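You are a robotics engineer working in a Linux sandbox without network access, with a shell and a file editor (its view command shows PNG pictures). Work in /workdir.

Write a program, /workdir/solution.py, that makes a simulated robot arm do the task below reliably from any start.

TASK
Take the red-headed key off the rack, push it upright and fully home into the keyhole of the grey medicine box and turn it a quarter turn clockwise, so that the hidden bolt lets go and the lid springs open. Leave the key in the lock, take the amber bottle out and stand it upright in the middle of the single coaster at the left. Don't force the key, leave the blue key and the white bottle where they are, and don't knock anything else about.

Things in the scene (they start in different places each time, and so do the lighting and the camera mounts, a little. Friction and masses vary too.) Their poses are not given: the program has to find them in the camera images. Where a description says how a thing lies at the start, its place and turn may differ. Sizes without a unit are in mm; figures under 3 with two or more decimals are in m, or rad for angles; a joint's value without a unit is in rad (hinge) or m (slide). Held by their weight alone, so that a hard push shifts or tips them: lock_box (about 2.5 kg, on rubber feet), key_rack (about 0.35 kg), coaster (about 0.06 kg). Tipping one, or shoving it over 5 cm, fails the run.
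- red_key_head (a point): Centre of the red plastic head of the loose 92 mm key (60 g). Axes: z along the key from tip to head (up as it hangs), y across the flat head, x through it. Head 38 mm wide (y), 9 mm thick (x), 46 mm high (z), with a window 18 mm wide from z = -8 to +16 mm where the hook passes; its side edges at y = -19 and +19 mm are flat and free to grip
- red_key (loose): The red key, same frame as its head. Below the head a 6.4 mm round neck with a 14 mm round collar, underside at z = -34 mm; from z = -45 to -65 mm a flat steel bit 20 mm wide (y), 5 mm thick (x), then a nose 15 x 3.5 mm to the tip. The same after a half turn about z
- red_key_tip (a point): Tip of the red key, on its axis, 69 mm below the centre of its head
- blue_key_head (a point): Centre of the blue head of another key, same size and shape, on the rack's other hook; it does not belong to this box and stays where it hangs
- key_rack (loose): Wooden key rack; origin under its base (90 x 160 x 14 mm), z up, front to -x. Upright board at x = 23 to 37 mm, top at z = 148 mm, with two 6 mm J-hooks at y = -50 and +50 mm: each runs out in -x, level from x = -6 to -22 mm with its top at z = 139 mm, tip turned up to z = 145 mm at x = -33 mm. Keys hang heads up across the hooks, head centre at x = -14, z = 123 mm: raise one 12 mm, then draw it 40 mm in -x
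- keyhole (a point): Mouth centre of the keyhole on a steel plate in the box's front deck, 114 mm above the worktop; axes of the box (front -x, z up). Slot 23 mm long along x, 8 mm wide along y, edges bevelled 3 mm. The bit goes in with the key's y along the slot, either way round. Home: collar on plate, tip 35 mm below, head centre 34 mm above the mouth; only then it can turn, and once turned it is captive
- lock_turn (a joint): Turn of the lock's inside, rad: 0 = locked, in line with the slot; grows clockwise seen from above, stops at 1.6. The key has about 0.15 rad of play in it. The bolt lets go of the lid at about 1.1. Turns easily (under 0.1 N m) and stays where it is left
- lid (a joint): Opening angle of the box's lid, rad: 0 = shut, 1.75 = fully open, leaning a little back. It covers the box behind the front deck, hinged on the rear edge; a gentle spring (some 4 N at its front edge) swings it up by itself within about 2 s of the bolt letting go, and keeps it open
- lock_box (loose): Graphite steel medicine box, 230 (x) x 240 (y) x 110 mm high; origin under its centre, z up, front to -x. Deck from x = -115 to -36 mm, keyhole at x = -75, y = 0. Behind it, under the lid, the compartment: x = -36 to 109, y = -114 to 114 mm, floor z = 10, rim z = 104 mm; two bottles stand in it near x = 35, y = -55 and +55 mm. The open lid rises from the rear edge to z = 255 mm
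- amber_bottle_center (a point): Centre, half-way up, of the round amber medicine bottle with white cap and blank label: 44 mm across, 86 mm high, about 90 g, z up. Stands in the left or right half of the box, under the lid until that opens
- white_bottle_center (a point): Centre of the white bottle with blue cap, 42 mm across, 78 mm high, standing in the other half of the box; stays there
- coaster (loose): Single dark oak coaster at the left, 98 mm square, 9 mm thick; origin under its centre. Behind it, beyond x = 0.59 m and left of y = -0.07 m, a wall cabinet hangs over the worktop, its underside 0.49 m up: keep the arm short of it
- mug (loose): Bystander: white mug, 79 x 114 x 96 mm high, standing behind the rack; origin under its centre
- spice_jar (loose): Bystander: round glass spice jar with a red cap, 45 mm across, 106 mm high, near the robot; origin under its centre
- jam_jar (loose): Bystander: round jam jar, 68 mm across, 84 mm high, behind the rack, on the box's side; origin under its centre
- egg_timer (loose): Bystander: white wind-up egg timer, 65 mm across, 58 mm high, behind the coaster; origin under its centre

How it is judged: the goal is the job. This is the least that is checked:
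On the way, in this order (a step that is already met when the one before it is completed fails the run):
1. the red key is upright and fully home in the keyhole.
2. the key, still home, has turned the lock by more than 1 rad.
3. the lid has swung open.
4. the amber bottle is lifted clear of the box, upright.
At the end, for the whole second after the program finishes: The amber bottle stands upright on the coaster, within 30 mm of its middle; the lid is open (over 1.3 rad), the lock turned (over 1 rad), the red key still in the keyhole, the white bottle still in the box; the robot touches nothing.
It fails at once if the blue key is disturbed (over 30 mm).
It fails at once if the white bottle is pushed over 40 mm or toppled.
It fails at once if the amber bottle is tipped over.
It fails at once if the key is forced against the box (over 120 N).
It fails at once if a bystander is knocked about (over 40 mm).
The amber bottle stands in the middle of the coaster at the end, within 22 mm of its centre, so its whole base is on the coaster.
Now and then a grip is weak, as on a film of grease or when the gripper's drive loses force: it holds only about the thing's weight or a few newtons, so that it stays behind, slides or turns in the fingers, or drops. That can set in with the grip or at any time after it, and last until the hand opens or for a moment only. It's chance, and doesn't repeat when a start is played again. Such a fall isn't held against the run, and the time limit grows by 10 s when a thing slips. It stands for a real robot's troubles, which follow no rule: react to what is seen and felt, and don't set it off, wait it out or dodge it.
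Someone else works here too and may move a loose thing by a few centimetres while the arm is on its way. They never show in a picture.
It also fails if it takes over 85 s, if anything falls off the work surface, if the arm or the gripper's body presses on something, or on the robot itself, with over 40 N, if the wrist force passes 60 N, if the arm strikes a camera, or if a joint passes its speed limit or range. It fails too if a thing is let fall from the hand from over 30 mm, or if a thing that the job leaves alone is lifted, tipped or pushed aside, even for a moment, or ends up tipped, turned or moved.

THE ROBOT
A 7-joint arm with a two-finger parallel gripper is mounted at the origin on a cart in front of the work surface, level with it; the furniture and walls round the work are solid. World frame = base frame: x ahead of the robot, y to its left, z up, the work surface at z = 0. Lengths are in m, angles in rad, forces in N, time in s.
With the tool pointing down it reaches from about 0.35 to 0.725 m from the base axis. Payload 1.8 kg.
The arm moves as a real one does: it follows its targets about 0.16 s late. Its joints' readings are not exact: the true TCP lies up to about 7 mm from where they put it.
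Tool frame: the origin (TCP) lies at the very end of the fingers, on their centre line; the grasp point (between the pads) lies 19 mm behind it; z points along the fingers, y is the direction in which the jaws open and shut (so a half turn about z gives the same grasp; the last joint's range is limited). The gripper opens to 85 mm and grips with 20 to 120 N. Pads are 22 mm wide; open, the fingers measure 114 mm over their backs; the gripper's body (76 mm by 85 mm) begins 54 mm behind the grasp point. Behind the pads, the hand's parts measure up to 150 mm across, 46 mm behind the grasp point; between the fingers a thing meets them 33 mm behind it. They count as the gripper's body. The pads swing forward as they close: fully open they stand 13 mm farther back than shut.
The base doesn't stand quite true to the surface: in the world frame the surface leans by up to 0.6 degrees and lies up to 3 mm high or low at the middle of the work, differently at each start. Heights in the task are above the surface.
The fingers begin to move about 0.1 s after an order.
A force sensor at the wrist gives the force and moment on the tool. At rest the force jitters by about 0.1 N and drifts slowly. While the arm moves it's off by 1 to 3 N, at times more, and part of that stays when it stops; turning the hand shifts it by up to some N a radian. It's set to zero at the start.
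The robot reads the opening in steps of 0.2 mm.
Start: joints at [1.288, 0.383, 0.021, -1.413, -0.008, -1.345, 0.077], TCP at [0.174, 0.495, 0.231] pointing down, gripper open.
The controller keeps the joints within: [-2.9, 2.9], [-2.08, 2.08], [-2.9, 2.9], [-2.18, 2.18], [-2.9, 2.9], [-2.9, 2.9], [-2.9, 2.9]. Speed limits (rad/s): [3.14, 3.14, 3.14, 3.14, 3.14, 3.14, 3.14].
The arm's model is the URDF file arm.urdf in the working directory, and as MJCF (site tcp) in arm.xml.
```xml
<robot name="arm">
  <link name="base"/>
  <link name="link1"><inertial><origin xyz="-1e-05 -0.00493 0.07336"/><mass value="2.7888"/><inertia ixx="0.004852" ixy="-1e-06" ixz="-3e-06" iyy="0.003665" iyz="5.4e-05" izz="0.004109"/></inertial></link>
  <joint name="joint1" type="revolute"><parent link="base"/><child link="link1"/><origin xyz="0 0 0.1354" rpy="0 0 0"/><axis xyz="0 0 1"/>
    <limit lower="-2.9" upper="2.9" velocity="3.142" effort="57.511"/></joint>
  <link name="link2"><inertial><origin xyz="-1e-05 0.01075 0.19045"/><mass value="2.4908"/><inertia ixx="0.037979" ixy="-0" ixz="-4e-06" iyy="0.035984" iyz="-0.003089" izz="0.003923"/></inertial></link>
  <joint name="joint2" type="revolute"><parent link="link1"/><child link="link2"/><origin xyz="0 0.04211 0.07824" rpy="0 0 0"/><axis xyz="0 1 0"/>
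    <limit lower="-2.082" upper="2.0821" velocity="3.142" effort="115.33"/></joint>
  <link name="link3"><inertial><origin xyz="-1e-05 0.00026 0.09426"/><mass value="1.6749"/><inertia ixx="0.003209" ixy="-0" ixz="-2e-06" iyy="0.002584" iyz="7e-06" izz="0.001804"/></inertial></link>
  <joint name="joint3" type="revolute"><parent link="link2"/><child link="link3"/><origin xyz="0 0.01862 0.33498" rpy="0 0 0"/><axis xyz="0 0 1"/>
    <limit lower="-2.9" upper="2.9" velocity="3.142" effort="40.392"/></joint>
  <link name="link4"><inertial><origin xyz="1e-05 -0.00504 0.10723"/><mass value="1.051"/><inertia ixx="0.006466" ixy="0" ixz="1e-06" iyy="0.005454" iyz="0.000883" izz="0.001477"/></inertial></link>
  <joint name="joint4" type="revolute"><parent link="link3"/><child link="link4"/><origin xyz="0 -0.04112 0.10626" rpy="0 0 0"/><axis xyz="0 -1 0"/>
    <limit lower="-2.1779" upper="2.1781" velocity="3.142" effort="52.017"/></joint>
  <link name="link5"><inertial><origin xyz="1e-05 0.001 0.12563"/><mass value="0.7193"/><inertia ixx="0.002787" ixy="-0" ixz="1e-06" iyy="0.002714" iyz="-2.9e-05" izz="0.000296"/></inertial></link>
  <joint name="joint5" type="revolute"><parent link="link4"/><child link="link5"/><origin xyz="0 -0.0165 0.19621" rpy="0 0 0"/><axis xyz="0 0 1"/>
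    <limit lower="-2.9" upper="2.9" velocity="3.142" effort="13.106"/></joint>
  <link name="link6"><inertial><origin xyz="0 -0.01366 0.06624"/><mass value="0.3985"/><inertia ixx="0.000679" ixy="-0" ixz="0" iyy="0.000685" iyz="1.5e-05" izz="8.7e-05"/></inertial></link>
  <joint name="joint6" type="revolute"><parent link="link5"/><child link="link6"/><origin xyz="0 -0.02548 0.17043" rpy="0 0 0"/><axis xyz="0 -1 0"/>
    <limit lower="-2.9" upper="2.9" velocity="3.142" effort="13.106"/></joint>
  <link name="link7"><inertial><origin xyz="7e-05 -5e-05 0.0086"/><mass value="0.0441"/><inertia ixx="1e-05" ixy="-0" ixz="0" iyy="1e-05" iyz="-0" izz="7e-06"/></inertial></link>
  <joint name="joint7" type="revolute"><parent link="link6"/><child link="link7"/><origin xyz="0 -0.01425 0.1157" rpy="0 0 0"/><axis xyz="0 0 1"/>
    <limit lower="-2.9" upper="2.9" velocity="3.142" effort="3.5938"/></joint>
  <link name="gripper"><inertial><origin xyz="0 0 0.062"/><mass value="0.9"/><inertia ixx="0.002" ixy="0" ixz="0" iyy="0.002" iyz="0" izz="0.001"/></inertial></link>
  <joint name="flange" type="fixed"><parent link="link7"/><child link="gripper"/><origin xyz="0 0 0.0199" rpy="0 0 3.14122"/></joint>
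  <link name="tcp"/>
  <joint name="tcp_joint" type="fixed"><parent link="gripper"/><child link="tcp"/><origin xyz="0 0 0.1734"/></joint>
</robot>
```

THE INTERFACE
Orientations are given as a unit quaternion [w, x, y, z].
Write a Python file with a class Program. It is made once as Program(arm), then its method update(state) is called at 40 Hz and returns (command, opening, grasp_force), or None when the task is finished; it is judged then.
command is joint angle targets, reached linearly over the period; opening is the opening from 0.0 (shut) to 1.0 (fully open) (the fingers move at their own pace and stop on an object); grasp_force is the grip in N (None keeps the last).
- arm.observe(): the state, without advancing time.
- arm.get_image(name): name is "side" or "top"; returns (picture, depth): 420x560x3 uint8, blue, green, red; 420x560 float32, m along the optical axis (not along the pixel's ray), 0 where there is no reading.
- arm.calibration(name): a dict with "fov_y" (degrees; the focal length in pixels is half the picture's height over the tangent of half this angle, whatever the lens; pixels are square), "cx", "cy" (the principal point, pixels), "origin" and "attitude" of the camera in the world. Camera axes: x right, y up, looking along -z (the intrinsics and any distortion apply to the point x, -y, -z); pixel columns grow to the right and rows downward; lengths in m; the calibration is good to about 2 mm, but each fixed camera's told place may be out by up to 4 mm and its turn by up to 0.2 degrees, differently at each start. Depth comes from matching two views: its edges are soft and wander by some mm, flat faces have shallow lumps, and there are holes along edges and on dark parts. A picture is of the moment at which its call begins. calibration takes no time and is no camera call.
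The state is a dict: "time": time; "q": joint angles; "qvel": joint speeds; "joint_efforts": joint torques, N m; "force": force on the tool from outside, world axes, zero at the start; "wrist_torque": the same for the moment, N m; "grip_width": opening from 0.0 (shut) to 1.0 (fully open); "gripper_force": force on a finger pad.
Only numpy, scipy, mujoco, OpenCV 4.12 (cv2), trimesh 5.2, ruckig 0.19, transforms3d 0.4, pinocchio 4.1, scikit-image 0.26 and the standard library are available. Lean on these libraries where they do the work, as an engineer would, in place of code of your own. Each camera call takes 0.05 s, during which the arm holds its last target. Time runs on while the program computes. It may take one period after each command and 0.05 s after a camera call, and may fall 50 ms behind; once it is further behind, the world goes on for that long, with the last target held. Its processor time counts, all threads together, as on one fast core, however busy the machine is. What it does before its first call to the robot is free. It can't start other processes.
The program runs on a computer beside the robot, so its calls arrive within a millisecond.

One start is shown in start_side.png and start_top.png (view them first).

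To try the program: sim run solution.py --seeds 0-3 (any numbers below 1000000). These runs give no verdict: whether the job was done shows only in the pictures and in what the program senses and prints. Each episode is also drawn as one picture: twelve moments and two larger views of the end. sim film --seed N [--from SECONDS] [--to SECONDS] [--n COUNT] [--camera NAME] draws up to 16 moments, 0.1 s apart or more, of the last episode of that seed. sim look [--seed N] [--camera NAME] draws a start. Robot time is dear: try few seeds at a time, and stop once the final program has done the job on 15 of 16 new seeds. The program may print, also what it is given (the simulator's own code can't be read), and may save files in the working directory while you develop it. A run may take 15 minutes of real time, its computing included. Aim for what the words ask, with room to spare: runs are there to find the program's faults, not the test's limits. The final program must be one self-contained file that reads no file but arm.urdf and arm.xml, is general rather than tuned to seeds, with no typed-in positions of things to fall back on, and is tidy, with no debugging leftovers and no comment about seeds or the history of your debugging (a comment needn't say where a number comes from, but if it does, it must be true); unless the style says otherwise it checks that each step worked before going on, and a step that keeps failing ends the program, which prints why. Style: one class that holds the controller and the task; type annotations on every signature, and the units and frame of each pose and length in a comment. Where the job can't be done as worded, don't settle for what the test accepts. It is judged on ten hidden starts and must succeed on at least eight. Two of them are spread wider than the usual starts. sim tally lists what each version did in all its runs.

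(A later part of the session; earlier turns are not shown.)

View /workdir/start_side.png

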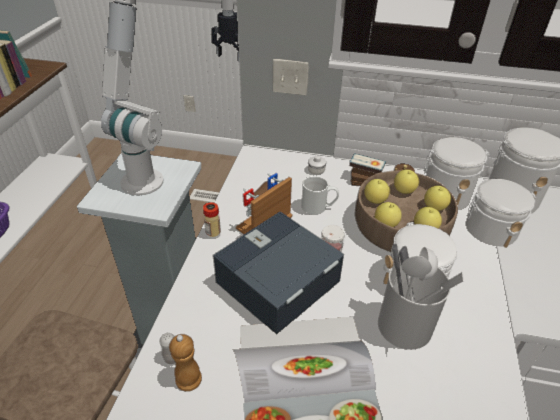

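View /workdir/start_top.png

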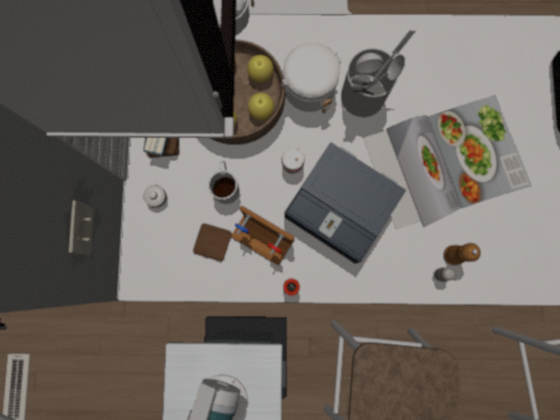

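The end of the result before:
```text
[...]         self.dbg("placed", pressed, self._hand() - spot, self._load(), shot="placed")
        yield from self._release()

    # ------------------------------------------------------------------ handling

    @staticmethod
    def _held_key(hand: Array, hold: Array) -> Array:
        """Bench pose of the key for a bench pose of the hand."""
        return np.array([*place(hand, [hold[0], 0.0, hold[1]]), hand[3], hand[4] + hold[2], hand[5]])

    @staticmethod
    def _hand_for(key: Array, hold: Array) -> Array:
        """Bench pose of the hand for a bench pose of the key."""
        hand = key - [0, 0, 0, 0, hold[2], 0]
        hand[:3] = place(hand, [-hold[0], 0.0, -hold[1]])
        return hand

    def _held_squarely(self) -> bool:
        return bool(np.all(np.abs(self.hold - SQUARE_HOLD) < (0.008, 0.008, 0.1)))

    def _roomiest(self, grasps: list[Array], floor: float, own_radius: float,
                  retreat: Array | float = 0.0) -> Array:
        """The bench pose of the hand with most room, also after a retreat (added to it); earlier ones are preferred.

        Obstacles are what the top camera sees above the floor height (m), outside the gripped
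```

```bash
cd /workdir && cp solution.py solution_dbg.py && wc -l solution.py && sed -n 1,480p solution.py
```

```bash
cd /workdir && sed -n 480,1000p solution.py
```

```text
1009 solution.py
"""Unlock the medicine box with the red key and stand the amber bottle on the coaster.

Units are m, rad, N and s unless a comment says otherwise.

The bench frame is the world frame levelled so that the worktop is z = 0. A pose is
[x, y, z, yaw, pitch, roll] in the bench frame, turned as Rz(yaw) Ry(pitch) Rx(roll).
The hand frame lies at the TCP with z up the hand, away from the fingertips, and y across the
jaws, so an unturned hand points straight down. The box frame used here lies at the keyhole's mouth.
"""
import itertools
from collections.abc import Callable, Generator, Sequence
from typing import Any

import cv2
import mujoco
import numpy as np
from scipy.optimize import minimize
from scipy.spatial.distance import cdist
from scipy.spatial.transform import Rotation

Array = np.ndarray
View = dict[str, Any]  # a camera's calibration in the bench frame, with a picture, depth and cloud
Steps = Generator[None, None, Any]  # yields once per control period


def cuboid(x: Sequence[float], y: Sequence[float], z: Sequence[float]) -> Array:
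    """All points (m) of the grid with the given coordinates (mm)."""
    return np.array(list(itertools.product(x, y, z)), float) / 1000


def upright(xy: Sequence[float], z: float, yaw: float) -> Array:
    """Bench pose without pitch or roll."""
    return np.array([xy[0], xy[1], z, yaw, 0.0, 0.0])


def attitude(pose: Array) -> Array:
    """Rotation matrix from a pose's frame to the bench frame."""
    return Rotation.from_euler("ZYX", pose[3:]).as_matrix()


def place(pose: Array, points: Array | Sequence[float]) -> Array:
    """Points (m) from a pose's frame to the bench frame."""
    return pose[:3] + np.asarray(points) @ attitude(pose).T


def local(pose: Array, points: Array) -> Array:
    """Points (m) from the bench frame to a pose's frame."""
    return (points - pose[:3]) @ attitude(pose)


def shifted(pose: Array, x: float = 0.0, y: float = 0.0, z: float = 0.0, yaw: float = 0.0) -> Array:
    """A pose moved level along its own heading (x) and across it (y), lifted (z) and turned."""
    cos, sin = np.cos(pose[3]), np.sin(pose[3])
    return pose + [cos * x - sin * y, sin * x + cos * y, z, yaw, 0.0, 0.0]


def nearest(angle: float, to: float, period: float = np.pi) -> float:
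    """The angle, give or take whole periods, that is closest to another."""
    return angle - period * round((angle - to) / period)


PERIOD = 0.025  # s, one control step
WHITE = 200.0  # grey level to which the worktop is balanced
MAX_TROUBLES = 6  # failed steps before the program gives up
MAX_ROUNDS = 12  # of looking and acting

# Heights above the worktop, m.
BOX_TOP = 0.110
BOX_FLOOR = 0.010
MOUTH = 0.114
COASTER_TOP = 0.009
KEY_HANGING = 0.123  # centre of the head
KEY_HOME = 0.148  # centre of the head
TRAVEL = 0.26  # TCP height at which a held thing clears the box, its key and the rack

# Lengths, m.
FULL_OPENING = 0.085
WORK_OPENING = 0.064
KEY_WIDTH = 0.038
KEY_INSERTION = 0.035
BOTTLE_WIDTH = 0.044
BOTTLE_HEIGHT = 0.086
BOTTLE_GRIP = 0.054  # TCP above the bottle's base, so that the knuckles stay above the box's rim
ARM_FLEX = 0.0005  # how far the joint readings run on after a light touch
SENSOR_LEVER = 0.21  # force sensor to a held key's bit

# Angles, rad.
KEY_TURN = 1.62  # a quarter turn and part of the play, short of the lock's stop
LYING_PITCH = np.pi / 2 + 0.045  # a fallen key rests on its collar and the end of its head
BOTTLE_LEAN = 0.14  # the hand leans to the right, which keeps the wrist off the wall by the coaster

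# A hold is the key head's x and z (m) and its pitch (rad) in the hand frame.
SQUARE_HOLD = np.array([0.0, 0.014, 0.0])
# Offsets (m) across and along the slot, tried in turn when the key meets the plate.
SEARCH = 0.001 * np.array([(0, 0), (4, 0), (-4, 0), (0, 4), (0, -4), (0, 0), (8, 0), (-8, 0)])

# Hand poses, bench frame.
ROUND_THE_WALL = upright((0.10, 0.24), 0.32, 1.0)
SHORT_OF_CABINET = np.array([0.45, -0.16, TRAVEL])  # a TCP position only
LOOKOUT = upright((0.32, -0.07), 0.27, 0.0)  # box, rack and coaster are in view
RETRACTED = upright((0.23, -0.07), 0.31, 0.0)  # the worktop's front edge is in view too

# Shapes, each in its own frame (given in mm, held in m).
BOX = cuboid((-40, 190), (-120, 120), (-110, -4))
PLATE = cuboid((-30, 30), (-20, 20), (0,))
COMPARTMENT = np.array([(111.5, 0.0), (72.5, 114.0)]) / 1000  # middle and half size in x and y
WALLS = np.vstack([cuboid((39,), range(-114, 115, 4), (-4,)), cuboid((184,), range(-114, 115, 4), (5,)),  # their tops
                   cuboid(range(39, 185, 4), (-114, 114), (-10,))])
CAP = 0.021 * np.array([(np.cos(angle), np.sin(angle), 0.0) for angle in np.arange(24) * np.pi / 12])
BOARD_TOP = cuboid((23, 37), (-80, 80), (148,))
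RACK = np.vstack([cuboid((-45, 45), (-80, 80), (0, 14)), BOARD_TOP])
HEAD_TOP = cuboid((-4, 4), (-18, 18), (20,))
HEAD_BARS = np.array([cuboid((-3, 3), y, z) for y, z in (  # drawn a little slim, for the rounded edges
    ((-18, -10), (-20, 20)), ((10, 18), (-20, 20)), ((-16, 16), (17, 22)), ((-16, 16), (-22, -9)))])
FINGER_BACK = cuboid((-6.5, 6.5), (-11,), (6.3, 20))  # the black back of a shut finger
FINGER_ON_KEY = np.array([cuboid((-11, 11), (18, 30), (1, 40)),  # pad and link of the finger at +y
                          np.vstack([cuboid((-11, 11), (18, 33), (36,)), cuboid((-16, 16), (14, 52), (62,))])])
# Underside of the hand at WORK_OPENING.
HAND = np.vstack([cuboid((-11, 0, 11), (-42, -33, 33, 42), (3,)), cuboid((-11, 0, 11), (-47, 47), (25,)),
                  cuboid((-13, 0, 13), (-56, 56), (42,)), cuboid((-15, 0, 15), (-65, -50, 50, 65), (55,)),
                  cuboid((-38, 38), range(-28, 29, 14), (73,)), cuboid(range(-28, 29, 14), (-42, 42), (73,))])


class Program:
    """The arm's controller and the task. A step that goes wrong raises RuntimeError."""

    def __init__(self, arm: Any) -> None:
        self.model = mujoco.MjModel.from_xml_path("arm.xml")
        self.data = mujoco.MjData(self.model)
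        self.arm = arm
        self.state = arm.observe()
        self.cameras = {name: self._camera(arm.calibration(name)) for name in ("top", "side")}
        self.first: dict[str, View] = {}  # the views at the start
        self.surveyed: dict[str, View] = {}  # the views in which things were last located

        # Bench frame to the frame of the joint readings: attitudes, points, origin (m).
        self.bench_turn, self.bench_map, self.bench_origin = np.eye(3), np.eye(3), np.zeros(3)
        self.joints = self.state["q"].copy()  # rad, last command
        self.target = self._hand()  # bench pose of the hand
        self.opening, self.grip = FULL_OPENING, 40.0  # m, N
        self.zero = np.zeros(6)  # wrist force (N) and moment (N m) out of contact

        self.keyhole, self.rack = np.zeros(6), np.zeros(6)  # bench poses
        self.calibrated = self.lid_open = self.unlocked = False
        self.held: float | None = None  # m, width of the thing in the hand, if any
        self.hold = SQUARE_HOLD
        self.alarms: dict[str, Array] = {}  # bench x, y (m) from which a thing last seemed to have moved
        self.search = itertools.cycle(SEARCH)
        self.script = self._job()

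    def update(self, state: dict[str, Any]) -> tuple[Array, float, float] | None:
        """Advance the task by one control period."""
        self.state = state
        try:
            next(self.script)
        except StopIteration:
            return None
        except RuntimeError as reason:
            print(f"Stopped at {state['time']:.1f} s: {reason}")
            return None
        return self._track(), self.opening / FULL_OPENING, self.grip

    def dbg(self, *a, **k): pass

    # ------------------------------------------------------------------ the task

    def _job(self) -> Steps:
        """Look, take the next step from the state that is seen, and repeat until the job is done."""
        self._level_cameras()
        self.opening = 0.0
        yield from self._move(ROUND_THE_WALL, LOOKOUT)
        troubles = []
        for _ in range(MAX_ROUNDS):
            try:
                yield from self._survey()
                if not self.calibrated:
                    yield from self._calibrate_hand()
                self.unlocked = self.unlocked or (yield from self._unlock())
                if self.unlocked and (yield from self._deliver_bottle()):
                    print(f"Done at {self.state['time']:.1f} s: the box is open and the bottle is on the coaster")
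                    return
            except RuntimeError as trouble:
                print(f"{self.state['time']:.1f} s: {trouble}")
                self.dbg("trouble", shot="trouble")
                troubles.append(trouble)
                if len(troubles) == MAX_TROUBLES:
                    break
        yield from self._withdraw()
        aim = "stand the bottle on the coaster" if self.unlocked else "unlock the box"
        raise RuntimeError(f"could not {aim}: {troubles[-1] if troubles else 'the steps have no effect'}")

    def _withdraw(self) -> Steps:
        """Rise clear of the work and go to the lookout, keeping a held bottle upright."""
        lookout = np.r_[LOOKOUT[:3], self.target[3:]] if self.held == BOTTLE_WIDTH else LOOKOUT
        if np.abs(self.target - lookout).max() > 0.02:
            yield from self._carry(shifted(self.target, z=max(0.0, TRAVEL - self.target[2])), lookout)

    def _survey(self) -> Steps:
        """Locate the box and the rack from the lookout."""
        yield from self._withdraw()
        yield from self._wait(0.25)
        self.surveyed = {name: self._look(name) for name in self.cameras}
        self.keyhole, self.lid_open = self._find_keyhole(self.surveyed["top"])
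        self.rack = self._find_rack(self.surveyed["top"])
        self.dbg("survey", self.keyhole[:4], self.lid_open, self.rack[:4], shot="look")

    def _calibrate_hand(self) -> Steps:
        """Match the joint readings to the cameras: height by touching the box, x and y by sight.

        The arm's error changes with its reach, so the touch is on the near end of the deck and
        the finger is sighted over the keyhole and over the rack.
        """
        self.opening = 0.0
        deck = min((shifted(self.keyhole, y=y, z=BOX_TOP - MOUTH) for y in (-0.065, 0.065)),
                   key=lambda pose: np.hypot(*pose[:2]))
        yield from self._move(shifted(deck, z=0.1), shifted(deck, z=0.017))
        yield from self._tare()
        touched = yield from self._press(BOX_TOP - 0.02, 6.0, 0.02)
        self._check_box(self._look("side"))
        if not touched:
            raise RuntimeError("the fingertips didn't meet the box")
        self.dbg("touch", self._hand()[2] - BOX_TOP, self._load())
        self._correct_hand(np.eye(3), np.array([0.0, 0.0, BOX_TOP - self._hand()[2] - ARM_FLEX]))
        believed, seen = [], []  # bench x + iy of the TCP, m
        for near in (shifted(self.keyhole, z=0.09), shifted(self.rack, x=-0.014, z=0.18)):
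            spot = self._clear_backdrop(near)
            yield from self._move(shifted(self.target, z=max(0.0, 0.2 - self.target[2])), spot)
            error = yield from self._sight_finger()
            believed.append(complex(*spot[:2]))
            seen.append(complex(*(spot[:2] + error)))
            self.dbg("finger", np.round(seen[-1] - believed[-1], 4), shot="cal")
        scale = (seen[1] - seen[0]) / (believed[1] - believed[0])
        if abs(scale - 1) > 0.04:
            raise RuntimeError("the two sightings of the finger disagree")
        offset = seen[0] - scale * believed[0]
        self._correct_hand(np.array([[scale.real, -scale.imag, 0], [scale.imag, scale.real, 0], [0, 0, 1]]),
                           np.array([offset.real, offset.imag, 0.0]))
        self.opening, self.calibrated = WORK_OPENING, True

    def _sight_finger(self) -> Steps:
        """Bench x and y (m) of the seen TCP less the believed one, averaged over a slow rise across pixel rows."""
        yield from self._wait(0.3)
        errors = []
        for step in range(24):
            self.target[2] += 0.02 * PERIOD
            yield
            if step > 4 and step % 3 == 2:
                hand = self._hand()
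                errors.append(self._find_finger(self._look("side", 1), hand)[:2] - hand[:2])
        self.dbg("sd", 1000 * np.std(errors, axis=0), self.fs)
        return np.mean(errors, axis=0)

    def _unlock(self) -> Steps:
        """Bring the key on from wherever it is; True once it is seen turned and the lid open."""
        top = self.surveyed["top"]
        if self.held:
            pass
        elif (key := self._find_key_in_lock(top)) is not None:
            if self.lid_open and self.keyhole[3] + np.pi / 2 - key[3] > 1.35:
                return True
            yield from self._grip_standing_key(key, lambda: self._check_box(self._look("side")))
            if key[2] < KEY_HOME + 0.01:
                yield from self._turn_key()
                return False
            yield from self._lift_off_slot(KEY_HOME + KEY_INSERTION + 0.015 - key[2])
        elif (key := self._find_hanging_key(top)) is not None:
            yield from self._unhook_key(key)
        else:
            yield from self._move(RETRACTED)
            yield from self._wait(0.2)
            self.surveyed["top"] = self._look("top")
            key = self._find_fallen_key(self.surveyed["top"])
            head_to_the_right = np.cos(key[3] - self.keyhole[3] + np.pi / 2) > 0.85
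            if key[2] < BOX_TOP - 0.01 or not head_to_the_right:
                yield from self._lay_key_on_lid(key)
                return False
            yield from self._lift_key_from_lid(key)
        yield from self._insert_key()
        if self._held_squarely():
            yield from self._turn_key()
        else:
            yield from self._release()  # to be gripped squarely for the turn
        return False

    def _grip_standing_key(self, key: Array, check_place: Callable[[], None]) -> Steps:
        """Grip an upright key (bench pose) by its edges from above, checking that it is still there."""
        grasp = self._hand_for(key, SQUARE_HOLD)
        yield from self._move(shifted(grasp, z=max(0.1, TRAVEL - 0.04 - grasp[2])), shifted(grasp, z=0.055))
        yield from self._tare()
        check_place()
        yield from self._reach_down(grasp)
        check_place()
        yield from self._grasp(KEY_WIDTH, 80.0)
        self.hold = SQUARE_HOLD

    def _unhook_key(self, key: Array) -> Steps:
        """Grip the hanging key (bench pose) by its edges, raise it and draw it off the hook."""
        yield from self._grip_standing_key(key, lambda: self._check_wood("side", self.rack, 0.15, "rack"))
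        yield from self._carry(shifted(self.target, z=0.013), speed=0.04)
        yield from self._wait(0.2)
        self.dbg("raised", self._load())
        drawn = 0.0  # m
        for step in np.clip(0.1 * np.arange(1, 56), 0, 1) * 0.028 * PERIOD:
            along, across, _ = np.cross(self._load()[3:], [0, 0, -1]) @ attitude(key)  # N m, as pushed
            if along > 0.17 or self._dropped():
                self.dbg("snag", drawn, along, across)
                if not self._dropped():
                    yield from self._move(shifted(self.target, x=drawn), speed=0.05)
                    yield from self._move(shifted(self.target, z=-0.007), speed=0.05)
                yield from self._release()
                raise RuntimeError("the key stayed on its hook")
            self.target = shifted(self.target, -step, np.sign(across) * (abs(across) > 0.09) * 0.012 * PERIOD)
            drawn += step
            yield
        self.dbg("drawn", local(key, self.target[:3]))
        yield from self._carry(shifted(self.target, x=-0.012), shifted(self.target, x=-0.012, z=0.11))

    def _insert_key(self) -> Steps:
        """Push the held key down into the slot, trying beside the spot if it meets the plate."""
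        home = upright(self.keyhole[:2], KEY_HOME, self.keyhole[3] + np.pi / 2)
        over_lid = shifted(self.keyhole, x=0.045)  # a plain backdrop, and away from the box's edge
        shown = upright(over_lid[:2], KEY_HOME + 0.07, self._facing_side_camera(home) + 0.75)
        for _ in range(3):
            yield from self._carry(self._hand_for(shown, self.hold))
            yield from self._wait(0.35)
            self._check_load()
            self.hold = self._measure_hold(self._look("side"))
            self.dbg("hold", self.hold, shot="hold")
            yield from self._carry(self._hand_for(shifted(home, z=KEY_INSERTION + 0.012), self.hold), speed=0.12)
            yield from self._tare()
            side = self._look("side")
            self._check_box(side)
            error, search = self._measure_aim(side), next(self.search)
            seat = self._hand_for(shifted(home, *search) - error, self.hold)
            self.dbg("aim", error, "try", search, shot="aim")
            yield from self._carry(shifted(seat, z=KEY_INSERTION + 0.008))
            pressed = yield from self._press(seat[2] - 0.010, 12.0, 0.025)
            self.dbg("pressed", pressed, local(shifted(home, *search), self._held_key(self._hand(), self.hold)[:3] + error[:3]), self._load(), shot="home")
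            self._check_load()
            self.hold = self._measure_hold(self._look("side"))
            height = self._held_key(self._hand(), self.hold)[2] - KEY_HOME
            if height < 0.006:
                return
            yield from self._lift_off_slot(KEY_INSERTION + 0.015 - height)
        raise RuntimeError("the key doesn't find the slot")

    def _lift_off_slot(self, rise: float) -> Steps:
        """Raise the held key (m), but let go of it if the lock holds it back."""
        if not (yield from self._move(shifted(self.target, z=rise), speed=0.03, until=lambda: self._load()[2] < -5)):
            self.target[2] = self._hand()[2]
            yield from self._release()
            raise RuntimeError("the key is caught in the lock")

    def _turn_key(self) -> Steps:
        """Keep the key pressed home and turn it clockwise about its own axis, yielding to the lock; let go."""
        if self._load()[2] < 7 and not (yield from self._press(self.target[2] - 0.008, 10.0, 0.02)):
            yield from self._release()
            raise RuntimeError("the key slides in the fingers")
        sweep = self.keyhole[3] + np.pi / 2 - KEY_TURN - self.target[3]
        blocked = False
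        for step in np.diff(sweep * (1 - np.cos(np.linspace(0, np.pi, 100))) / 2):
            self.target = self._hand_for(shifted(self._held_key(self.target, self.hold), yaw=step), self.hold)
            self._comply(6.0, 0.008)
            self._check_load()
            if blocked := abs(self._load()[5]) > 0.5:
                self.target[3] = self._hand()[3]
                break
            yield
        yield from self._wait(0.25)
        self.dbg("turned", blocked, self._load(), self._width(), shot="turned")
        yield from self._release()
        if blocked:
            raise RuntimeError("the key resists turning")

    def _lay_key_on_lid(self, key: Array) -> Steps:
        """Move a fallen key (bench pose) onto the lid, head to the right, where it can be taken aslant."""
        yaw = nearest(key[3], np.arctan2(key[1], key[0]))
        ends = local(self.rack, place(key, cuboid((0,), (-19, 19), (-69, 23))))
        under_hooks = np.any((np.abs(ends[:, 0]) < 0.045) & (np.abs(ends[:, 1]) < 0.09))
        out = shifted(self.rack, x=-0.045 - ends[:, 0].max() if under_hooks else 0.0, z=0.012) - self.rack
        grasps = [np.array([*place(key, [0, 0, -0.004])[:2], key[2], yaw, pitch, roll])
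                  for pitch in (0, -0.3, 0.3, -0.6, 0.6) for roll in (0, -0.15, 0.15)]
        grasp = self._roomiest(grasps, key[2] + 0.012, 0.03, out)
        yield from self._grasp_flat_key(grasp)
        yield from self._carry(self.target + out, speed=0.08)
        lid_yaw = nearest(self.keyhole[3] - np.pi / 2 + yaw - key[3], self.keyhole[3], 2 * np.pi)
        lid = np.array([*shifted(self.keyhole, x=0.085)[:2], BOX_TOP, lid_yaw, *grasp[4:]])
        yield from self._carry(shifted(self.target, z=0.22 - self.target[2]), shifted(lid, z=0.1), shifted(lid, z=0.022))
        yield from self._tare()
        yield from self._press(BOX_TOP - 0.01, 4.0, 0.025)
        yield from self._release()

    def _lift_key_from_lid(self, key: Array) -> Steps:
        """Take the key lying on the lid (bench pose) at 45 degrees, so that the hand can bring it upright."""
        grasp = np.array([*place(key, [0, 0, -0.004])[:2], key[2] + 0.004,
                          nearest(key[3] + np.pi, self.keyhole[3] + np.pi / 2, 2 * np.pi), -np.pi / 4, 0.0])
        yield from self._grasp_flat_key(grasp)
        head = local(self._hand(), key[:3])
        self.hold = np.array([head[0], head[2], -key[4] - grasp[4]])
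        yield from self._carry(shifted(self.target, z=0.11))

    def _grasp_flat_key(self, grasp: Array) -> Steps:
        """Feel for the surface beside a lying key, near the given hand pose, and grip the key's edges."""
        yield from self._move(shifted(grasp, z=TRAVEL - grasp[2]), shifted(grasp, z=0.018))
        yield from self._tare()
        if not (yield from self._press(grasp[2] - 0.025, 5.0, 0.02)):
            raise RuntimeError("the fingertips met no surface beside the key")
        closing_advance = attitude(grasp)[:, 2] * 0.005  # m, the pads swing forward as they close
        self.target[2] = self._hand()[2] + closing_advance[2] + 0.001
        yield from self._wait(0.3)
        self.dbg("flat", self._hand() - grasp, shot="flat")
        yield from self._grasp(KEY_WIDTH, 100.0)

    def _deliver_bottle(self) -> Steps:
        """Carry the amber bottle to the coaster; True once it is seen standing in the middle."""
        if not self.lid_open:
            raise RuntimeError("the lid isn't open")
        coaster = self._find_coaster(self.surveyed["top"])
        if not self.held:
            base = self._find_bottle(self.surveyed["top"])
            self.dbg("bottle", base, local(self.keyhole, base), "coaster", coaster[:2], base - coaster[:3])
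            if np.linalg.norm(base - coaster[:3]) < 0.014:
                return True
            yield from self._pick_bottle(base)
        yield from self._place_bottle(coaster)
        return False

    def _pick_bottle(self, base: Array) -> Steps:
        """Grip the bottle whose base is at the given bench point and lift it clear."""
        heading = np.arctan2(base[1], base[0])
        grasps = [np.array([*base[:2], base[2] + BOTTLE_GRIP, heading + turn, -BOTTLE_LEAN, 0.0])
                  for turn in np.arange(2.3, -1.1, -0.1)]
        grasp = self._roomiest([shifted(each, x=0.0025) for each in grasps], base[2] + 0.02, 0.036)
        yield from self._move(shifted(grasp, z=TRAVEL - grasp[2]), shifted(grasp, z=0.085))
        yield from self._tare()
        self._check_box(self._look("side"))
        yield from self._reach_down(grasp)
        yield from self._grasp(BOTTLE_WIDTH, 60.0)
        self.dbg("bottle grip", self._width(), self._load(), shot="bgrip")
        yield from self._carry(shifted(grasp, z=TRAVEL - grasp[2]), speed=0.15)

    def _place_bottle(self, coaster: Array) -> Steps:
        """Stand the held bottle on the coaster (bench pose), checking on the way down that it is still there."""
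        spot = shifted(np.array([*coaster[:2], COASTER_TOP + BOTTLE_GRIP, np.pi / 2, -BOTTLE_LEAN, 0.0]), x=0.0025)
        route = [shifted(spot, z=TRAVEL - spot[2])]
        if self.target[1] < SHORT_OF_CABINET[1]:
            route.insert(0, np.r_[SHORT_OF_CABINET, (self.target[3:] + spot[3:]) / 2])
        yield from self._carry(*route)
        yield from self._wait(0.15)
        self._check_wood("top", coaster, 0.15, "coaster or the rack")
        yield from self._carry(shifted(spot, z=0.04), speed=0.17)
        yield from self._tare()
        self.dbg("above", shot="above")
        self._check_wood("top", coaster, 0.02, "coaster")
        pressed = yield from self._press(spot[2] - 0.012, 4.0, 0.024)
        self.dbg("placed", pressed, self._hand() - spot, self._load(), shot="placed")
        yield from self._release()

    # ------------------------------------------------------------------ handling

    @staticmethod
    def _held_key(hand: Array, hold: Array) -> Array:
        """Bench pose of the key for a bench pose of the hand."""
        return np.array([*place(hand, [hold[0], 0.0, hold[1]]), hand[3], hand[4] + hold[2], hand[5]])

    @staticmethod
    def _hand_for(key: Array, hold: Array) -> Array:
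        """Bench pose of the hand for a bench pose of the key."""
        hand = key - [0, 0, 0, 0, hold[2], 0]
        hand[:3] = place(hand, [-hold[0], 0.0, -hold[1]])
        return hand

    def _held_squarely(self) -> bool:
        return bool(np.all(np.abs(self.hold - SQUARE_HOLD) < (0.008, 0.008, 0.1)))

    def _roomiest(self, grasps: list[Array], floor: float, own_radius: float,
                  retreat: Array | float = 0.0) -> Array:
        """The bench pose of the hand with most room, also after a retreat (added to it); earlier ones are preferred.

        Obstacles are what the top camera sees above the floor height (m), outside the gripped
```

```text
        Obstacles are what the top camera sees above the floor height (m), outside the gripped
        thing's own radius (m). Near the open box's walls, where depth is blurred, their known shape is used.
        """
        points = self.surveyed["top"]["cloud"][::2, ::2].reshape(-1, 3)
        if self.lid_open:
            inset = COMPARTMENT[1] - np.abs(local(self.keyhole, points)[:, :2] - COMPARTMENT[0])
            points = np.vstack([points[np.abs(inset.min(1)) > 0.02], place(self.keyhole, WALLS)])
        away = np.linalg.norm(points[:, :2] - grasps[0][:2], axis=1)
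        points = points[(away > own_radius) & (away < 0.16) & (points[:, 2] > floor) & (points[:, 2] < 0.18)]
        rooms = []
        for grasp in grasps:
            hand = np.vstack([place(grasp, HAND), place(grasp + retreat, HAND)])
            gaps = np.maximum(cdist(hand[:, :2], points[:, :2]), hand[:, 2:] - points[:, 2])
            rooms.append(gaps.min(initial=0.015))
        best = int(np.argmax(np.array(rooms) - 1e-4 * np.arange(len(rooms))))
        self.dbg("room", (np.array(rooms) * 1000).round(), best)
        if rooms[best] < 0.003:
            raise RuntimeError("there is no room for the hand to grip")
        return grasps[best]

    def _reach_down(self, grasp: Array) -> Steps:
        """Lower the open hand to a bench pose, giving up at a touch."""
        if not (yield from self._move(grasp, speed=0.06, until=lambda: self._load()[2] > 5 or self._moment() > 0.35)):
            self.target = shifted(self._hand(), z=0.003)
            raise RuntimeError("the open hand touched something")
        yield from self._wait(0.15)

    def _grasp(self, width: float, force: float) -> Steps:
        """Close on a thing of the given width (m) with the given force (N)."""
        yield from self._jaws(width - 0.012, force)
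        self.held, self.search = width, itertools.cycle(SEARCH)
        self.dbg("grasp", self._width(), self.state["gripper_force"], self._load())
        if self._dropped() or self.state["gripper_force"] < force / 2:
            yield from self._release()
            raise RuntimeError("the grip is empty or weak")

    def _carry(self, *poses: Array, speed: float = 0.28) -> Steps:
        """Move through bench poses, stopping if the thing in the hand is lost."""
        yield from self._move(*poses, speed=speed, until=self._dropped)
        self._check_load()

    def _check_load(self) -> None:
        if self._dropped():
            self.held, self.opening = None, WORK_OPENING
            raise RuntimeError("the load slipped out of the fingers")

    def _release(self) -> Steps:
        self.held = None
        yield from self._jaws(WORK_OPENING)

    def _width(self) -> float:
        """Opening of the jaws, m."""
        return self.state["grip_width"] * FULL_OPENING

    def _dropped(self) -> bool:
        """Whether the jaws no longer stand at the width of the thing they should hold."""
        return self.held is not None and abs(self._width() - self.held) > 0.007

    def _jaws(self, opening: float, force: float = 40.0) -> Steps:
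        """Order an opening (m) and wait until the fingers have stopped."""
        self.opening, self.grip = opening, force
        widths = []
        while len(widths) < 14 or (np.ptp(widths[-6:]) > 0.0003 and len(widths) < 80):
            widths.append(self._width())
            yield

    # ------------------------------------------------------------------ the controller

    def _forward(self, joints: Array) -> tuple[Array, Array]:
        """The hand's position (m) and rotation matrix in the frame of the joint readings."""
        self.data.qpos[:] = joints
        mujoco.mj_kinematics(self.model, self.data)
        return self.data.site_xpos[0].copy(), self.data.site_xmat[0].reshape(3, 3) * [1, -1, -1]

    def _hand(self) -> Array:
        """Measured bench pose of the hand."""
        position, turn = self._forward(self.state["q"])
        angles = Rotation.from_matrix(self.bench_turn.T @ turn).as_euler("ZYX")
        return np.r_[np.linalg.solve(self.bench_map, position - self.bench_origin), angles]

    def _correct_hand(self, matrix: Array, offset: Array) -> None:
        """Take the hand to be at matrix @ p + offset (bench, m) where it was thought to be at p."""
        self.bench_map = self.bench_map @ np.linalg.inv(matrix)
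        self.bench_origin = self.bench_origin - self.bench_map @ offset
        self.target[:3] = matrix @ self.target[:3] + offset

    def _track(self) -> Array:
        """Joint command (rad) for the target pose: damped least squares, elbow up, speed limited."""
        goal = self.bench_map @ self.target[:3] + self.bench_origin
        goal_turn = self.bench_turn @ attitude(self.target)
        joints, jacobian = self.joints.copy(), np.zeros((6, 7))
        for _ in range(3):
            position, turn = self._forward(joints)
            mujoco.mj_comPos(self.model, self.data)
            mujoco.mj_jacSite(self.model, self.data, jacobian[:3], jacobian[3:], 0)
            error = np.r_[goal - position, Rotation.from_matrix(goal_turn @ turn.T).as_rotvec()]
            inverse = jacobian.T @ np.linalg.inv(jacobian @ jacobian.T + 1e-5 * np.eye(6))
            posture = -0.1 * joints[2] * np.eye(7)[2]
            joints += posture + inverse @ (error - jacobian @ posture)
        step = np.clip(joints, *(0.985 * self.model.jnt_range.T)) - self.joints
        self.joints = self.joints + step / max(1.0, np.abs(step).max() / (2.2 * PERIOD))
        return self.joints

    def _wait(self, seconds: float) -> Steps:
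        for _ in range(round(seconds / PERIOD)):
            yield

    def _move(self, *poses: Array, speed: float = 0.3, until: Callable[[], bool] | None = None) -> Steps:
        """Blend minimum-jerk legs through bench poses at a mean speed (m/s); False if stopped early."""
        origin = self.target.copy()
        legs = np.diff([origin, *poses], axis=0)
        lengths, turns = np.linalg.norm(legs[:, :3], axis=1), np.linalg.norm(legs[:, 3:], axis=1)
        spans = 0.1 + np.max([lengths / speed, np.sqrt(lengths / 0.3), turns / 1.1], axis=0)
        starts = np.r_[0, np.cumsum(spans[:-1] - 0.45 * np.minimum(spans[:-1], spans[1:]))]
        for time in np.arange(PERIOD, starts[-1] + spans[-1] + PERIOD, PERIOD):
            if until and until():
                return False
            phase = np.clip((time - starts) / spans, 0, 1)
            self.target = origin + (phase**3 * (10 - 15 * phase + 6 * phase**2)) @ legs
            yield
        return True

    def _tare(self) -> Steps:
        """Let the arm settle and zero the force sensor."""
        yield from self._wait(0.3)
        readings = []
        for _ in range(6):
            readings.append(np.r_[self.state["force"], self.state["wrist_torque"]])
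            yield
        self.zero = np.mean(readings, axis=0)

    def _load(self) -> Array:
        """Force (N) and moment (N m) on the hand since the last tare, world axes."""
        return np.r_[self.state["force"], self.state["wrist_torque"]] - self.zero

    def _moment(self) -> float:
        """Bending moment on the wrist (N m): a far quieter sign of a sideways push than the force."""
        return float(np.linalg.norm(self._load()[3:5]))

    def _comply(self, force: float, speed: float) -> None:
        """One step of admittance: seek a downward force (N) at up to a speed (m/s), yield sideways."""
        load = self._load()
        if np.abs(self.target[4:]).max() < 0.1:
            side, slack = np.array([-load[4], load[3]]) / SENSOR_LEVER, 0.7
        else:
            side, slack = load[:2], 2.0
        self.target[:2] += 0.002 * PERIOD * (side - np.clip(side, -slack, slack))
        self.target[2] -= speed * PERIOD * np.clip(1 - load[2] / force, -1, 1)

    def _press(self, floor: float, force: float, speed: float) -> Steps:
        """Go down until a force (N) holds; False at the floor height (m) or if the load is lost."""
        pressed = 0
        for _ in range(240):
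            pressed = pressed + 1 if self._load()[2] > 0.7 * force else 0
            if pressed > 10:
                return True
            if (self.target[2] < floor and not pressed) or self._dropped():
                break
            self._comply(force, speed / 3 if pressed else speed)
            yield
        return False

    # ------------------------------------------------------------------ finding things

    def _find_keyhole(self, top: View) -> tuple[Array, bool]:
        """Bench pose of the keyhole, and whether the lid is open."""
        value = top["image"].max(2)
        level = self._blobs(self._morph(np.abs(top["cloud"][..., 2] - BOX_TOP) < 0.012, 5, 7), 800)
        centre, size, yaw = self._rectangle(top, level, BOX_TOP, [(0.23, 0.24), (0.079, 0.24)], 0.04, "box")
        shut = size[0] > 0.15
        yaws = nearest(yaw, 0, np.pi / 2) + np.pi / 2 * np.arange(-1, 2) if shut else [yaw]
        guesses = [shifted(upright(centre, MOUTH, each), x=-0.075 * shut) for each in yaws]
        keyhole, score = max((self._fit(top, value, PLATE, guess, 5.0) for guess in guesses), key=lambda fit: fit[1])
        if score < 8:
            raise RuntimeError("can't see the keyhole's plate")
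        keyhole[3] = self._fit(top, -value, BOX, keyhole, 2.0, 0.06)[0][3]
        lid = np.abs(local(keyhole, top["cloud"][::2, ::2]) - [0.205, 0.0, 0.11]) < [0.04, 0.12, 0.04]
        return self._fit(top, value, PLATE, keyhole, 2.0)[0], bool(not shut and lid.all(2).sum() > 20)

    def _find_rack(self, top: View) -> Array:
        """Bench pose of the rack."""
        board = self._morph((self._brownness(top) > 0.08) & (np.abs(top["cloud"][..., 2] - 0.145) < 0.02), 7, 1)
        centre, _, yaw = self._rectangle(top, self._blobs(board, 80), 0.148, [(0.014, 0.16)], 0.035, "key rack")
        warmth = top["image"][..., 2] - top["image"][..., 0]
        return self._fit(top, warmth, BOARD_TOP, shifted(upright(centre, 0.0, yaw), x=-0.03), 5.0, 0.12, 25)[0]

    def _find_coaster(self, top: View) -> Array:
        """Bench pose of the middle of the coaster's top, even with the bottle on it."""
        wood = (self._brownness(top) > 0.08).astype(np.uint8)
        rack = cv2.convexHull(self._project(top, place(self.rack, 1.05 * RACK)).round().astype(np.int32))
        wood = self._morph(cv2.fillConvexPoly(wood, rack, 0), 3, 3)
        low = np.abs(top["cloud"][..., 2] - COASTER_TOP) < 0.008
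        blobs = [pixels for pixels in self._blobs(wood, 300) if low[pixels[:, 1], pixels[:, 0]].mean() > 0.4]
        centre, size, yaw = self._rectangle(top, blobs, COASTER_TOP, [(0.09, 0.09)], 0.02, "coaster")
        self.dbg("coaster", centre, size)
        return upright(centre, COASTER_TOP, yaw)

    def _find_hanging_key(self, top: View) -> Array | None:
        """Bench pose of the red key, if it hangs on a hook."""
        red = self._redness(top)
        hooks = [shifted(self.rack, -0.014, y, KEY_HANGING) for y in (-0.05, 0.05)]
        key, score = max((self._fit(top, red, HEAD_TOP, hook, 5.0) for hook in hooks), key=lambda fit: fit[1])
        column, row = self._project(top, shifted(key, z=0.02)[:3]).round().astype(int)
        high = (top["cloud"][row - 4:row + 5, column - 6:column + 7, 2] > 0.1) & (red[row - 4:row + 5, column - 6:column + 7] > 30)
        self.dbg("hanging", local(self.rack, key[:3]), score, high.sum())
        if score < 15 or high.sum() < 4:
            return None
        off_hook = min((local(hook, key[:3])[1] for hook in hooks), key=abs)
        return shifted(key, y=-off_hook / 2)  # a key hangs centred, so its hook is a second measurement

    def _find_key_in_lock(self, top: View) -> Array | None:
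        """Bench pose of the red key if it stands in the keyhole, either home or perched on its nose."""
        red = self._redness(top)
        near = (np.abs(top["cloud"] - [*self.keyhole[:2], 0.18]) < [0.045, 0.045, 0.04]).all(2) & (red > 30)
        if near.sum() < 10:
            return None
        z = np.percentile(top["cloud"][near, 2], 85) - 0.018
        home = z < KEY_HOME + 0.012
        centre = self.keyhole if home else np.median(top["cloud"][near], axis=0)
        guess = upright(centre[:2], KEY_HOME if home else z, self.keyhole[3] + np.pi / 4)
        key, score = self._fit(top, red, HEAD_TOP, guess, 3.0, 1.0, 41)
        self.dbg("in lock", near.sum(), z, key[:2] - guess[:2], self.keyhole[3] + np.pi / 2 - key[3], score)
        if score < 15:
            return None
        return upright(guess[:2] if home else 0.75 * key[:2] + 0.25 * self.keyhole[:2], key[2], key[3])

    def _find_fallen_key(self, top: View) -> Array:
        """Bench pose of the red key lying on its face; its yaw points from tip to head."""
        red = self._redness(top) > 40
        fits = []
        for pixels in self._blobs(self._morph(red, 3, 1), 60):
            z = np.nanmedian(top["cloud"][pixels[:, 1], pixels[:, 0], 2]) - 0.004
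            if not -0.01 < z < 0.135:
                continue
            centre = self._at_height(top, pixels.mean(0), z)
            if np.linalg.norm(local(self.keyhole, centre)[:2] - [0.075, 0], np.inf) > 0.125 and z > 0.07:
                continue  # the spice jar's cap
            starts = [(*centre[:2], yaw) for yaw in np.arange(-np.pi, np.pi, np.pi / 12)]

            def lying(guess: Array, z: float = z) -> Array:
                return np.array([*guess[:2], z, guess[2], LYING_PITCH, 0.0])

            best, misfit = self._match_head(top, lying, starts, (0.003, 0.003, 0.1))
            fits.append((misfit, lying(best)))
        self.dbg("fallen", fits)
        if not fits or min(misfit for misfit, _ in fits) > 0.35:
            raise RuntimeError("can't see the red key lying anywhere")
        return min(fits, key=lambda fit: fit[0])[1]

    def _measure_hold(self, side: View) -> Array:
        """The key's hold as seen; a square hold is trusted over changes within the camera's error."""
        hand = self._hand()
        up = attitude(hand)[2]  # in the hand frame
        starts = [self.hold + [rise * up[0], rise * up[2], pitch]
                  for rise in np.arange(-0.028, 0.02, 0.004) for pitch in (-0.6, -0.3, 0.0, 0.3, 0.6)]
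        trust = np.array([3.0, 0.0, 0.3 if self._held_squarely() else 0.03])  # misfit per m, m and rad of change
        hold, misfit = self._match_head(side, lambda guess: self._held_key(hand, guess), starts, (0.002, 0.002, 0.05),
                                        hand, lambda guess: np.abs(guess - self.hold) @ trust)
        self.dbg("measure", hold, misfit)
        if misfit > 0.5:
            return self.hold
        if not self._held_squarely() or np.any(np.abs(hold - self.hold) > (0.005, 0.005, 0.06)):
            return hold
        return self.hold + (hold - self.hold) * [0.0, 0.5, 0.0]

    def _measure_aim(self, side: View) -> Array:
        """The held key's seen bench pose less its believed one, in x, y and roll."""
        hand = self._hand()
        key = self._held_key(hand, self.hold)
< truncated lines 270-282 >
...[..., 2] - self.first["top"]["cloud"][..., 2] > 0.05)
        white = (image.min(2) > 0.72 * image.max(2)) & (image.min(2) > 0.45 * WHITE)
        for support in (BOX_FLOOR, 0.0, BOX_TOP):  # the coaster is as high as the box's floor
            z = support + BOTTLE_HEIGHT
            caps = self._blobs(self._morph(new & white & (np.abs(cloud[..., 2] - z) < 0.009), 5, 5), 60)
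            found = [self._enclose(self._at_height(top, pixels, z)) for pixels in caps]
            found = [(size[1] / size[0], centre) for centre, size, _ in found if size[0] > 0.018 and size[1] < 0.05]
            if found:
                roundest = min(found, key=lambda each: each[0])[1]
                cap, _ = self._fit(top, image.min(2), CAP, upright(roundest, z, 0.0), 2.5)
                return np.array([*cap[:2], support])
        raise RuntimeError("can't see the amber bottle standing anywhere; it may have toppled")

    def _find_finger(self, side: View, hand: Array) -> Array:
        """Bench point of the TCP of the shut hand, given its believed pose and true height."""
        back = place(hand, FINGER_BACK)
        value = side["image"].max(2)
        black = cv2.getRectSubPix(value, (15, 15), tuple(self._project(side, back).mean(0))).min()  # lifted by glare
        dark = -np.minimum((value - black) / (WHITE - black), 0.5)
        shift, score = self._snap(side, dark, back, 7.0, FINGER_BACK[:, 2] > 0.01)
        self.fs = score
        if score < 0.08:
            raise RuntimeError("can't make out the fingertip")
        end = back[FINGER_BACK[:, 2] < 0.01].mean(0)
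        return hand[:3] + self._at_height(side, self._project(side, end) + shift, end[2]) - end

    def _clear_backdrop(self, pose: Array) -> Array:
        """A hand pose near a bench pose at which the side camera sees a finger's back against bare worktop."""
        side = self.cameras["side"]
        darkest = cv2.erode(self.first["side"]["image"].min(2), np.ones((13, 15)))
        offsets = cuboid(range(-60, 61, 10), range(-80, 81, 20), (0, 20))
        columns, rows = self._project(side, pose[:3] + offsets + [0.0, 0.0, 0.008]).round().astype(int).T
        best = np.argmax(np.minimum(darkest[rows, columns] / WHITE, 0.85) - 2 * np.linalg.norm(offsets, axis=1))
        spot = pose[:3] + offsets[best]
        self.dbg("backdrop", offsets[best], darkest[rows[best], columns[best]])
        return upright(spot[:2], spot[2], self._facing_side_camera(spot))

    def _facing_side_camera(self, pose: Array) -> float:
        """Hand yaw at a bench pose that turns a finger's back to the side camera."""
        x, y = self.cameras["side"]["origin"][:2] - pose[:2]
        return float(np.arctan2(y, x) + np.pi / 2)

    def _check_box(self, side: View) -> None:
        """Fail if the side camera now sees past parts of the box; the arm can only hide them."""
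        before = self.surveyed["side"]
        body = (np.abs(local(self.keyhole, before["cloud"]) - [0.075, 0.0, -0.03]) < [0.125, 0.13, 0.04]).all(2)
        self._judge_change(body & (side["depth"] > before["depth"] + 0.02), self.keyhole, "box")

    def _check_wood(self, camera: str, pose: Array, height: float, name: str) -> None:
        """Fail if, up to a height (m) round a bench pose, wood has come or gone other than behind the arm."""
        views = self.surveyed[camera], self._look(camera)
        changed = np.zeros(views[0]["depth"].shape, bool)
        for one, other in (views, views[::-1]):
            near = (np.abs(one["cloud"] - [*pose[:2], height / 2]) < [0.13, 0.13, height / 2 + 0.01]).all(2)
            changed |= (near & (self._brownness(one) > 0.1) & (self._brownness(other) < 0.03)
                        & (other["depth"] > one["depth"] - 0.02))
        self._judge_change(changed, pose, name)

    def _judge_change(self, changed: Array, pose: Array, name: str) -> None:
        """Fail if many pixels changed, unless the thing was found at this same bench pose after a like alarm."""
        doubted = name in self.alarms and np.linalg.norm(self.alarms[name] - pose[:2]) < 0.003
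        if self._morph(changed, 1, 3).sum(): self.dbg("changed", name, self._morph(changed, 1, 3).sum())
        if self._morph(changed, 1, 3).sum() > 25 and not doubted:
            self.alarms[name] = pose[:2]
            raise RuntimeError(f"the {name} seems to have been moved")

    # ------------------------------------------------------------------ cameras

    @staticmethod
    def _camera(told: dict[str, Any]) -> View:
        """A pinhole camera: focal length and centre in pixels, origin in m, rays of unit depth."""
        focal = 210 / np.tan(np.radians(told["fov_y"]) / 2)
        centre = np.array([told["cx"], told["cy"]])
        pixels = np.dstack(np.meshgrid(np.arange(560), np.arange(420)))
        return {"focal": focal, "centre": centre, "origin": np.array(told["origin"]), "gain": np.float32(1),
                "turn": Rotation.from_quat(told["attitude"], scalar_first=True).as_matrix() * [1, -1, -1],
                "rays": np.dstack([(pixels - centre) / focal, np.ones((420, 560))]).astype(np.float32)}

    def _look(self, name: str, pictures: int = 2) -> View:
        """The mean of some pictures; depth (m) is NaN where there is no reading."""
        images, depths = map(np.array, zip(*(self.arm.get_image(name) for _ in range(pictures))))
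        depth = np.where(depths.min(0) > 0, depths.mean(0), np.float32("nan"))
        image = images.mean(0, dtype=np.float32) * self.cameras[name]["gain"]
        return self._with_cloud({**self.cameras[name], "image": image, "depth": depth})

    @staticmethod
    def _with_cloud(view: View) -> View:
        """The view with each pixel's bench point (m)."""
        seen = view["rays"] * view["depth"][..., None]
        return {**view, "cloud": seen @ view["turn"].T.astype(np.float32) + view["origin"].astype(np.float32)}

    def _level_cameras(self) -> None:
        """Set up the bench frame: level both cameras on the worktop and match them at the keyhole."""
        middle = np.array([0.45, -0.1, 0.0])  # of the arm's workspace, m
        turns, origins = [], []
        for name, camera in self.cameras.items():
            view = self._look(name)
            points = view["cloud"][::2, ::2].reshape(-1, 3) - middle
            near = (np.abs(points - [0.1, -0.1, 0.0]) < [0.27, 0.48, 0.025]).all(1)
            near &= (points[:, 0] < 0.0) | (points[:, 1] > -0.2)  # paper lies on the far right
            rows, heights = np.c_[points[near, :2], np.ones(near.sum())], points[near, 2]
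            plane = np.array([0.0, 0.0, np.median(heights)])
            for band in (0.01, 0.005, 0.004, 0.003, 0.003):
                on = np.abs(rows @ plane - heights) < band
                plane = np.linalg.lstsq(rows[on], heights[on], rcond=None)[0]
            turns.append(Rotation.from_rotvec([plane[1], -plane[0], 0.0]))
            origins.append(middle + [0.0, 0.0, plane[2]] - turns[-1].apply(middle))
            camera["origin"] = turns[-1].inv().apply(camera["origin"] - origins[-1])
            camera["turn"] = turns[-1].inv().as_matrix() @ camera["turn"]
            camera["gain"] = WHITE / np.median(view["image"][::2, ::2].reshape(-1, 3)[near], axis=0)
            self.first[name] = self._with_cloud({**view, **camera, "image": view["image"] * camera["gain"]})
        self.bench_turn = self.bench_map = Rotation.concatenate(turns).mean().as_matrix()
        self.bench_origin = np.mean(origins, axis=0)
        self.target = self._hand()
        keyhole, _ = self._find_keyhole(self.first["top"])
        side = self.first["side"]
        seen, score = self._fit(side, side["image"].max(2), PLATE, keyhole, 8.0)
        self.dbg("register", (keyhole - seen)[:2], score)
        if score < 12:
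            raise RuntimeError("the side camera can't see the keyhole's plate")
        self.cameras["side"]["origin"] = side["origin"] + (keyhole - seen)[:3]

    @staticmethod
    def _project(view: View, points: Array) -> Array:
        """Pixels (column, row) of bench points."""
        seen = (points - view["origin"]) @ view["turn"]
        return seen[..., :2] / seen[..., 2:] * view["focal"] + view["centre"]

    @staticmethod
    def _at_height(view: View, pixels: Array, z: float) -> Array:
        """Bench points at which the pixels' rays cross a height (m)."""
        rays = (pixels - view["centre"]) / view["focal"] @ view["turn"][:, :2].T + view["turn"][:, 2]
        return view["origin"] + rays * (z - view["origin"][2]) / rays[..., 2:]

    @staticmethod
    def _redness(view: View) -> Array:
        """Grey levels of pure red; about zero on wood and on anything grey."""
        blue, green, red = cv2.split(view["image"])
        return np.clip(np.minimum(red - 2 * green + blue, red - blue), 0, None)

    @staticmethod
    def _brownness(view: View) -> Array:
        """Over 0.1 on wood, even in shadow or glare; about zero on anything grey, red or blue."""
        blue, green, red = cv2.split(view["image"])
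        return np.minimum(red - blue, 4 * (green - blue)) / (red + blue + 20)

    @staticmethod
    def _morph(mask: Array, fill: int, trim: int) -> Array:
        """Close gaps narrower than `fill` pixels, then drop parts narrower than `trim`."""
        closed = cv2.morphologyEx(mask.astype(np.uint8), cv2.MORPH_CLOSE, np.ones((fill, fill)))
        return cv2.morphologyEx(closed, cv2.MORPH_OPEN, np.ones((trim, trim)))

    @staticmethod
    def _blobs(mask: Array, least: int) -> list[Array]:
        """Pixels (column, row) of each connected part with at least so many."""
        count, labels, stats, _ = cv2.connectedComponentsWithStats(mask)
        return [np.argwhere(labels == i)[:, ::-1] for i in range(1, count) if stats[i, cv2.CC_STAT_AREA] >= least]

    @staticmethod
    def _enclose(points: Array) -> tuple[Array, Array, float]:
        """Centre (m), short and long side (m) and short side's yaw of the rectangle round bench points."""
        centre, size, angle = cv2.minAreaRect((1000 * points[:, :2]).astype(np.float32))
        yaw = np.radians(angle) + (np.pi / 2 if size[0] > size[1] else 0.0)
        return np.array(centre) / 1000, np.sort(size) / 1000, nearest(yaw, 0.0)

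    def _rectangle(self, view: View, blobs: list[Array], z: float, sizes: list[tuple[float, float]],
                   slack: float, name: str) -> tuple[Array, Array, float]:
        """The rectangle of the blob, taken at a height (m), that is nearest to one of the sizes (m), within a slack (m)."""
        found = [self._enclose(self._at_height(view, pixels, z)) for pixels in blobs]
        errors = [np.abs(size - np.array(sizes)).max(1).min() for _, size, _ in found]
        if min(errors, default=np.inf) > slack:
            raise RuntimeError(f"can't see the {name}")
        return found[int(np.argmin(errors))]

    def _snap(self, view: View, channel: Array, corners: Array, reach: float,
              inner: Array | None = None) -> tuple[Array, float]:
        """Shift (pixels, within reach) that best lays the outline of bench points round a bright patch.

        Also gives the mean contrast across the outline. Edges between two `inner` corners are skipped.
        """
        pixels = self._project(view, corners)
        hull = cv2.convexHull(pixels.astype(np.float32), returnPoints=False).ravel()
        points, normals = [], []
        for a, b in zip(hull, np.roll(hull, -1)):
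            if inner is None or not (inner[a] and inner[b]):
                edge = pixels[b] - pixels[a]
                length = np.linalg.norm(edge)
                count = int(np.clip(length, 1, 16))
                points.extend(pixels[a] + np.outer((np.arange(count) + 0.5) / count, edge))
                normals.extend([np.array([edge[1], -edge[0]]) / length] * count)
        probes = [np.array(points) + side * np.array(normals) for side in (-0.7, 0.7)]
        shift, contrast = np.zeros(2), 0.0
        for span, step in ((reach, 0.5), (0.5, 0.1)):
            ticks = np.arange(-span, span + step / 2, step)
            shifts = shift + np.dstack(np.meshgrid(ticks, ticks)).reshape(-1, 1, 2)
            inside, outside = (cv2.remap(channel, (probe + shifts).astype(np.float32), None, cv2.INTER_CUBIC)
                               for probe in probes)
            scores = (inside - outside).mean(1)
            shift, contrast = shifts[scores.argmax(), 0], float(scores.max())
        return shift, contrast

    def _fit(self, view: View, channel: Array, shape: Array, pose: Array, reach: float,
             swing: float = 0.0, steps: int = 17) -> tuple[Array, float]:
        """Refine a shape's bench pose by its outline, within a reach (pixels) and a swing in yaw (rad)."""
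        poses = [shifted(pose, yaw=yaw) for yaw in np.linspace(-swing, swing, steps if swing else 1)]
        fits = [(*self._snap(view, channel, place(each, shape), reach), each) for each in poses]
        shift, contrast, best = max(fits, key=lambda fit: fit[1])
        best[:3] = self._at_height(view, self._project(view, best[:3]) + shift, best[2])
        return best, contrast

    def _match_head(self, view: View, pose_of: Callable[[Array], Array], starts: Sequence[Sequence[float]],
                    steps: Sequence[float], hand: Array | None = None,
                    penalty: Callable[[Array], float] = lambda guess: 0.0) -> tuple[Array, float]:
        """Parameters whose key pose, when drawn, best matches the red pixels, and the share that doesn't.

        If the bench pose of a hand that holds the key is given, its nearer finger hides part of it.
        """
        size, zoom = 48, 4
        corner = self._project(view, pose_of(np.mean(starts, axis=0))[:3]).round().astype(int) - size // 2

        def crop(channel: Array) -> Array:
            return cv2.getRectSubPix(channel, (size, size), tuple(corner + (size - 1) / 2))

        def draw(parts: Array) -> Array:
            canvas = np.zeros((size * zoom, size * zoom), np.uint8)
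            for part in (self._project(view, parts) - corner + 0.5) * zoom - 0.5:
                cv2.fillConvexPoly(canvas, cv2.convexHull((16 * part).round().astype(np.int32)), 255, cv2.LINE_8, 4)
            small = cv2.resize(canvas, (size, size), interpolation=cv2.INTER_AREA)
            return cv2.GaussianBlur(small.astype(np.float32) / 255, (3, 3), 0.6)

        red, weight = crop(self._redness(view)), np.ones((size, size), np.float32)
        if hand is not None:
            finger = place(hand, FINGER_ON_KEY * [1, np.sign(local(hand, view["origin"])[1]), 1])
            always_red = np.minimum(self._redness(self.first["side"]), self._redness(self.surveyed["side"]))
            red_behind = cv2.dilate(crop(always_red), np.ones((3, 3))) > 25
            weight = (1 - draw(finger)) * ~red_behind
        strong = red[(red > 25) & (weight > 0.5)]
        if strong.size < 8:
            return np.array(starts[0]), 1.0
        red = np.clip((red - 5) / (np.median(strong) - 5), 0, 1)
```

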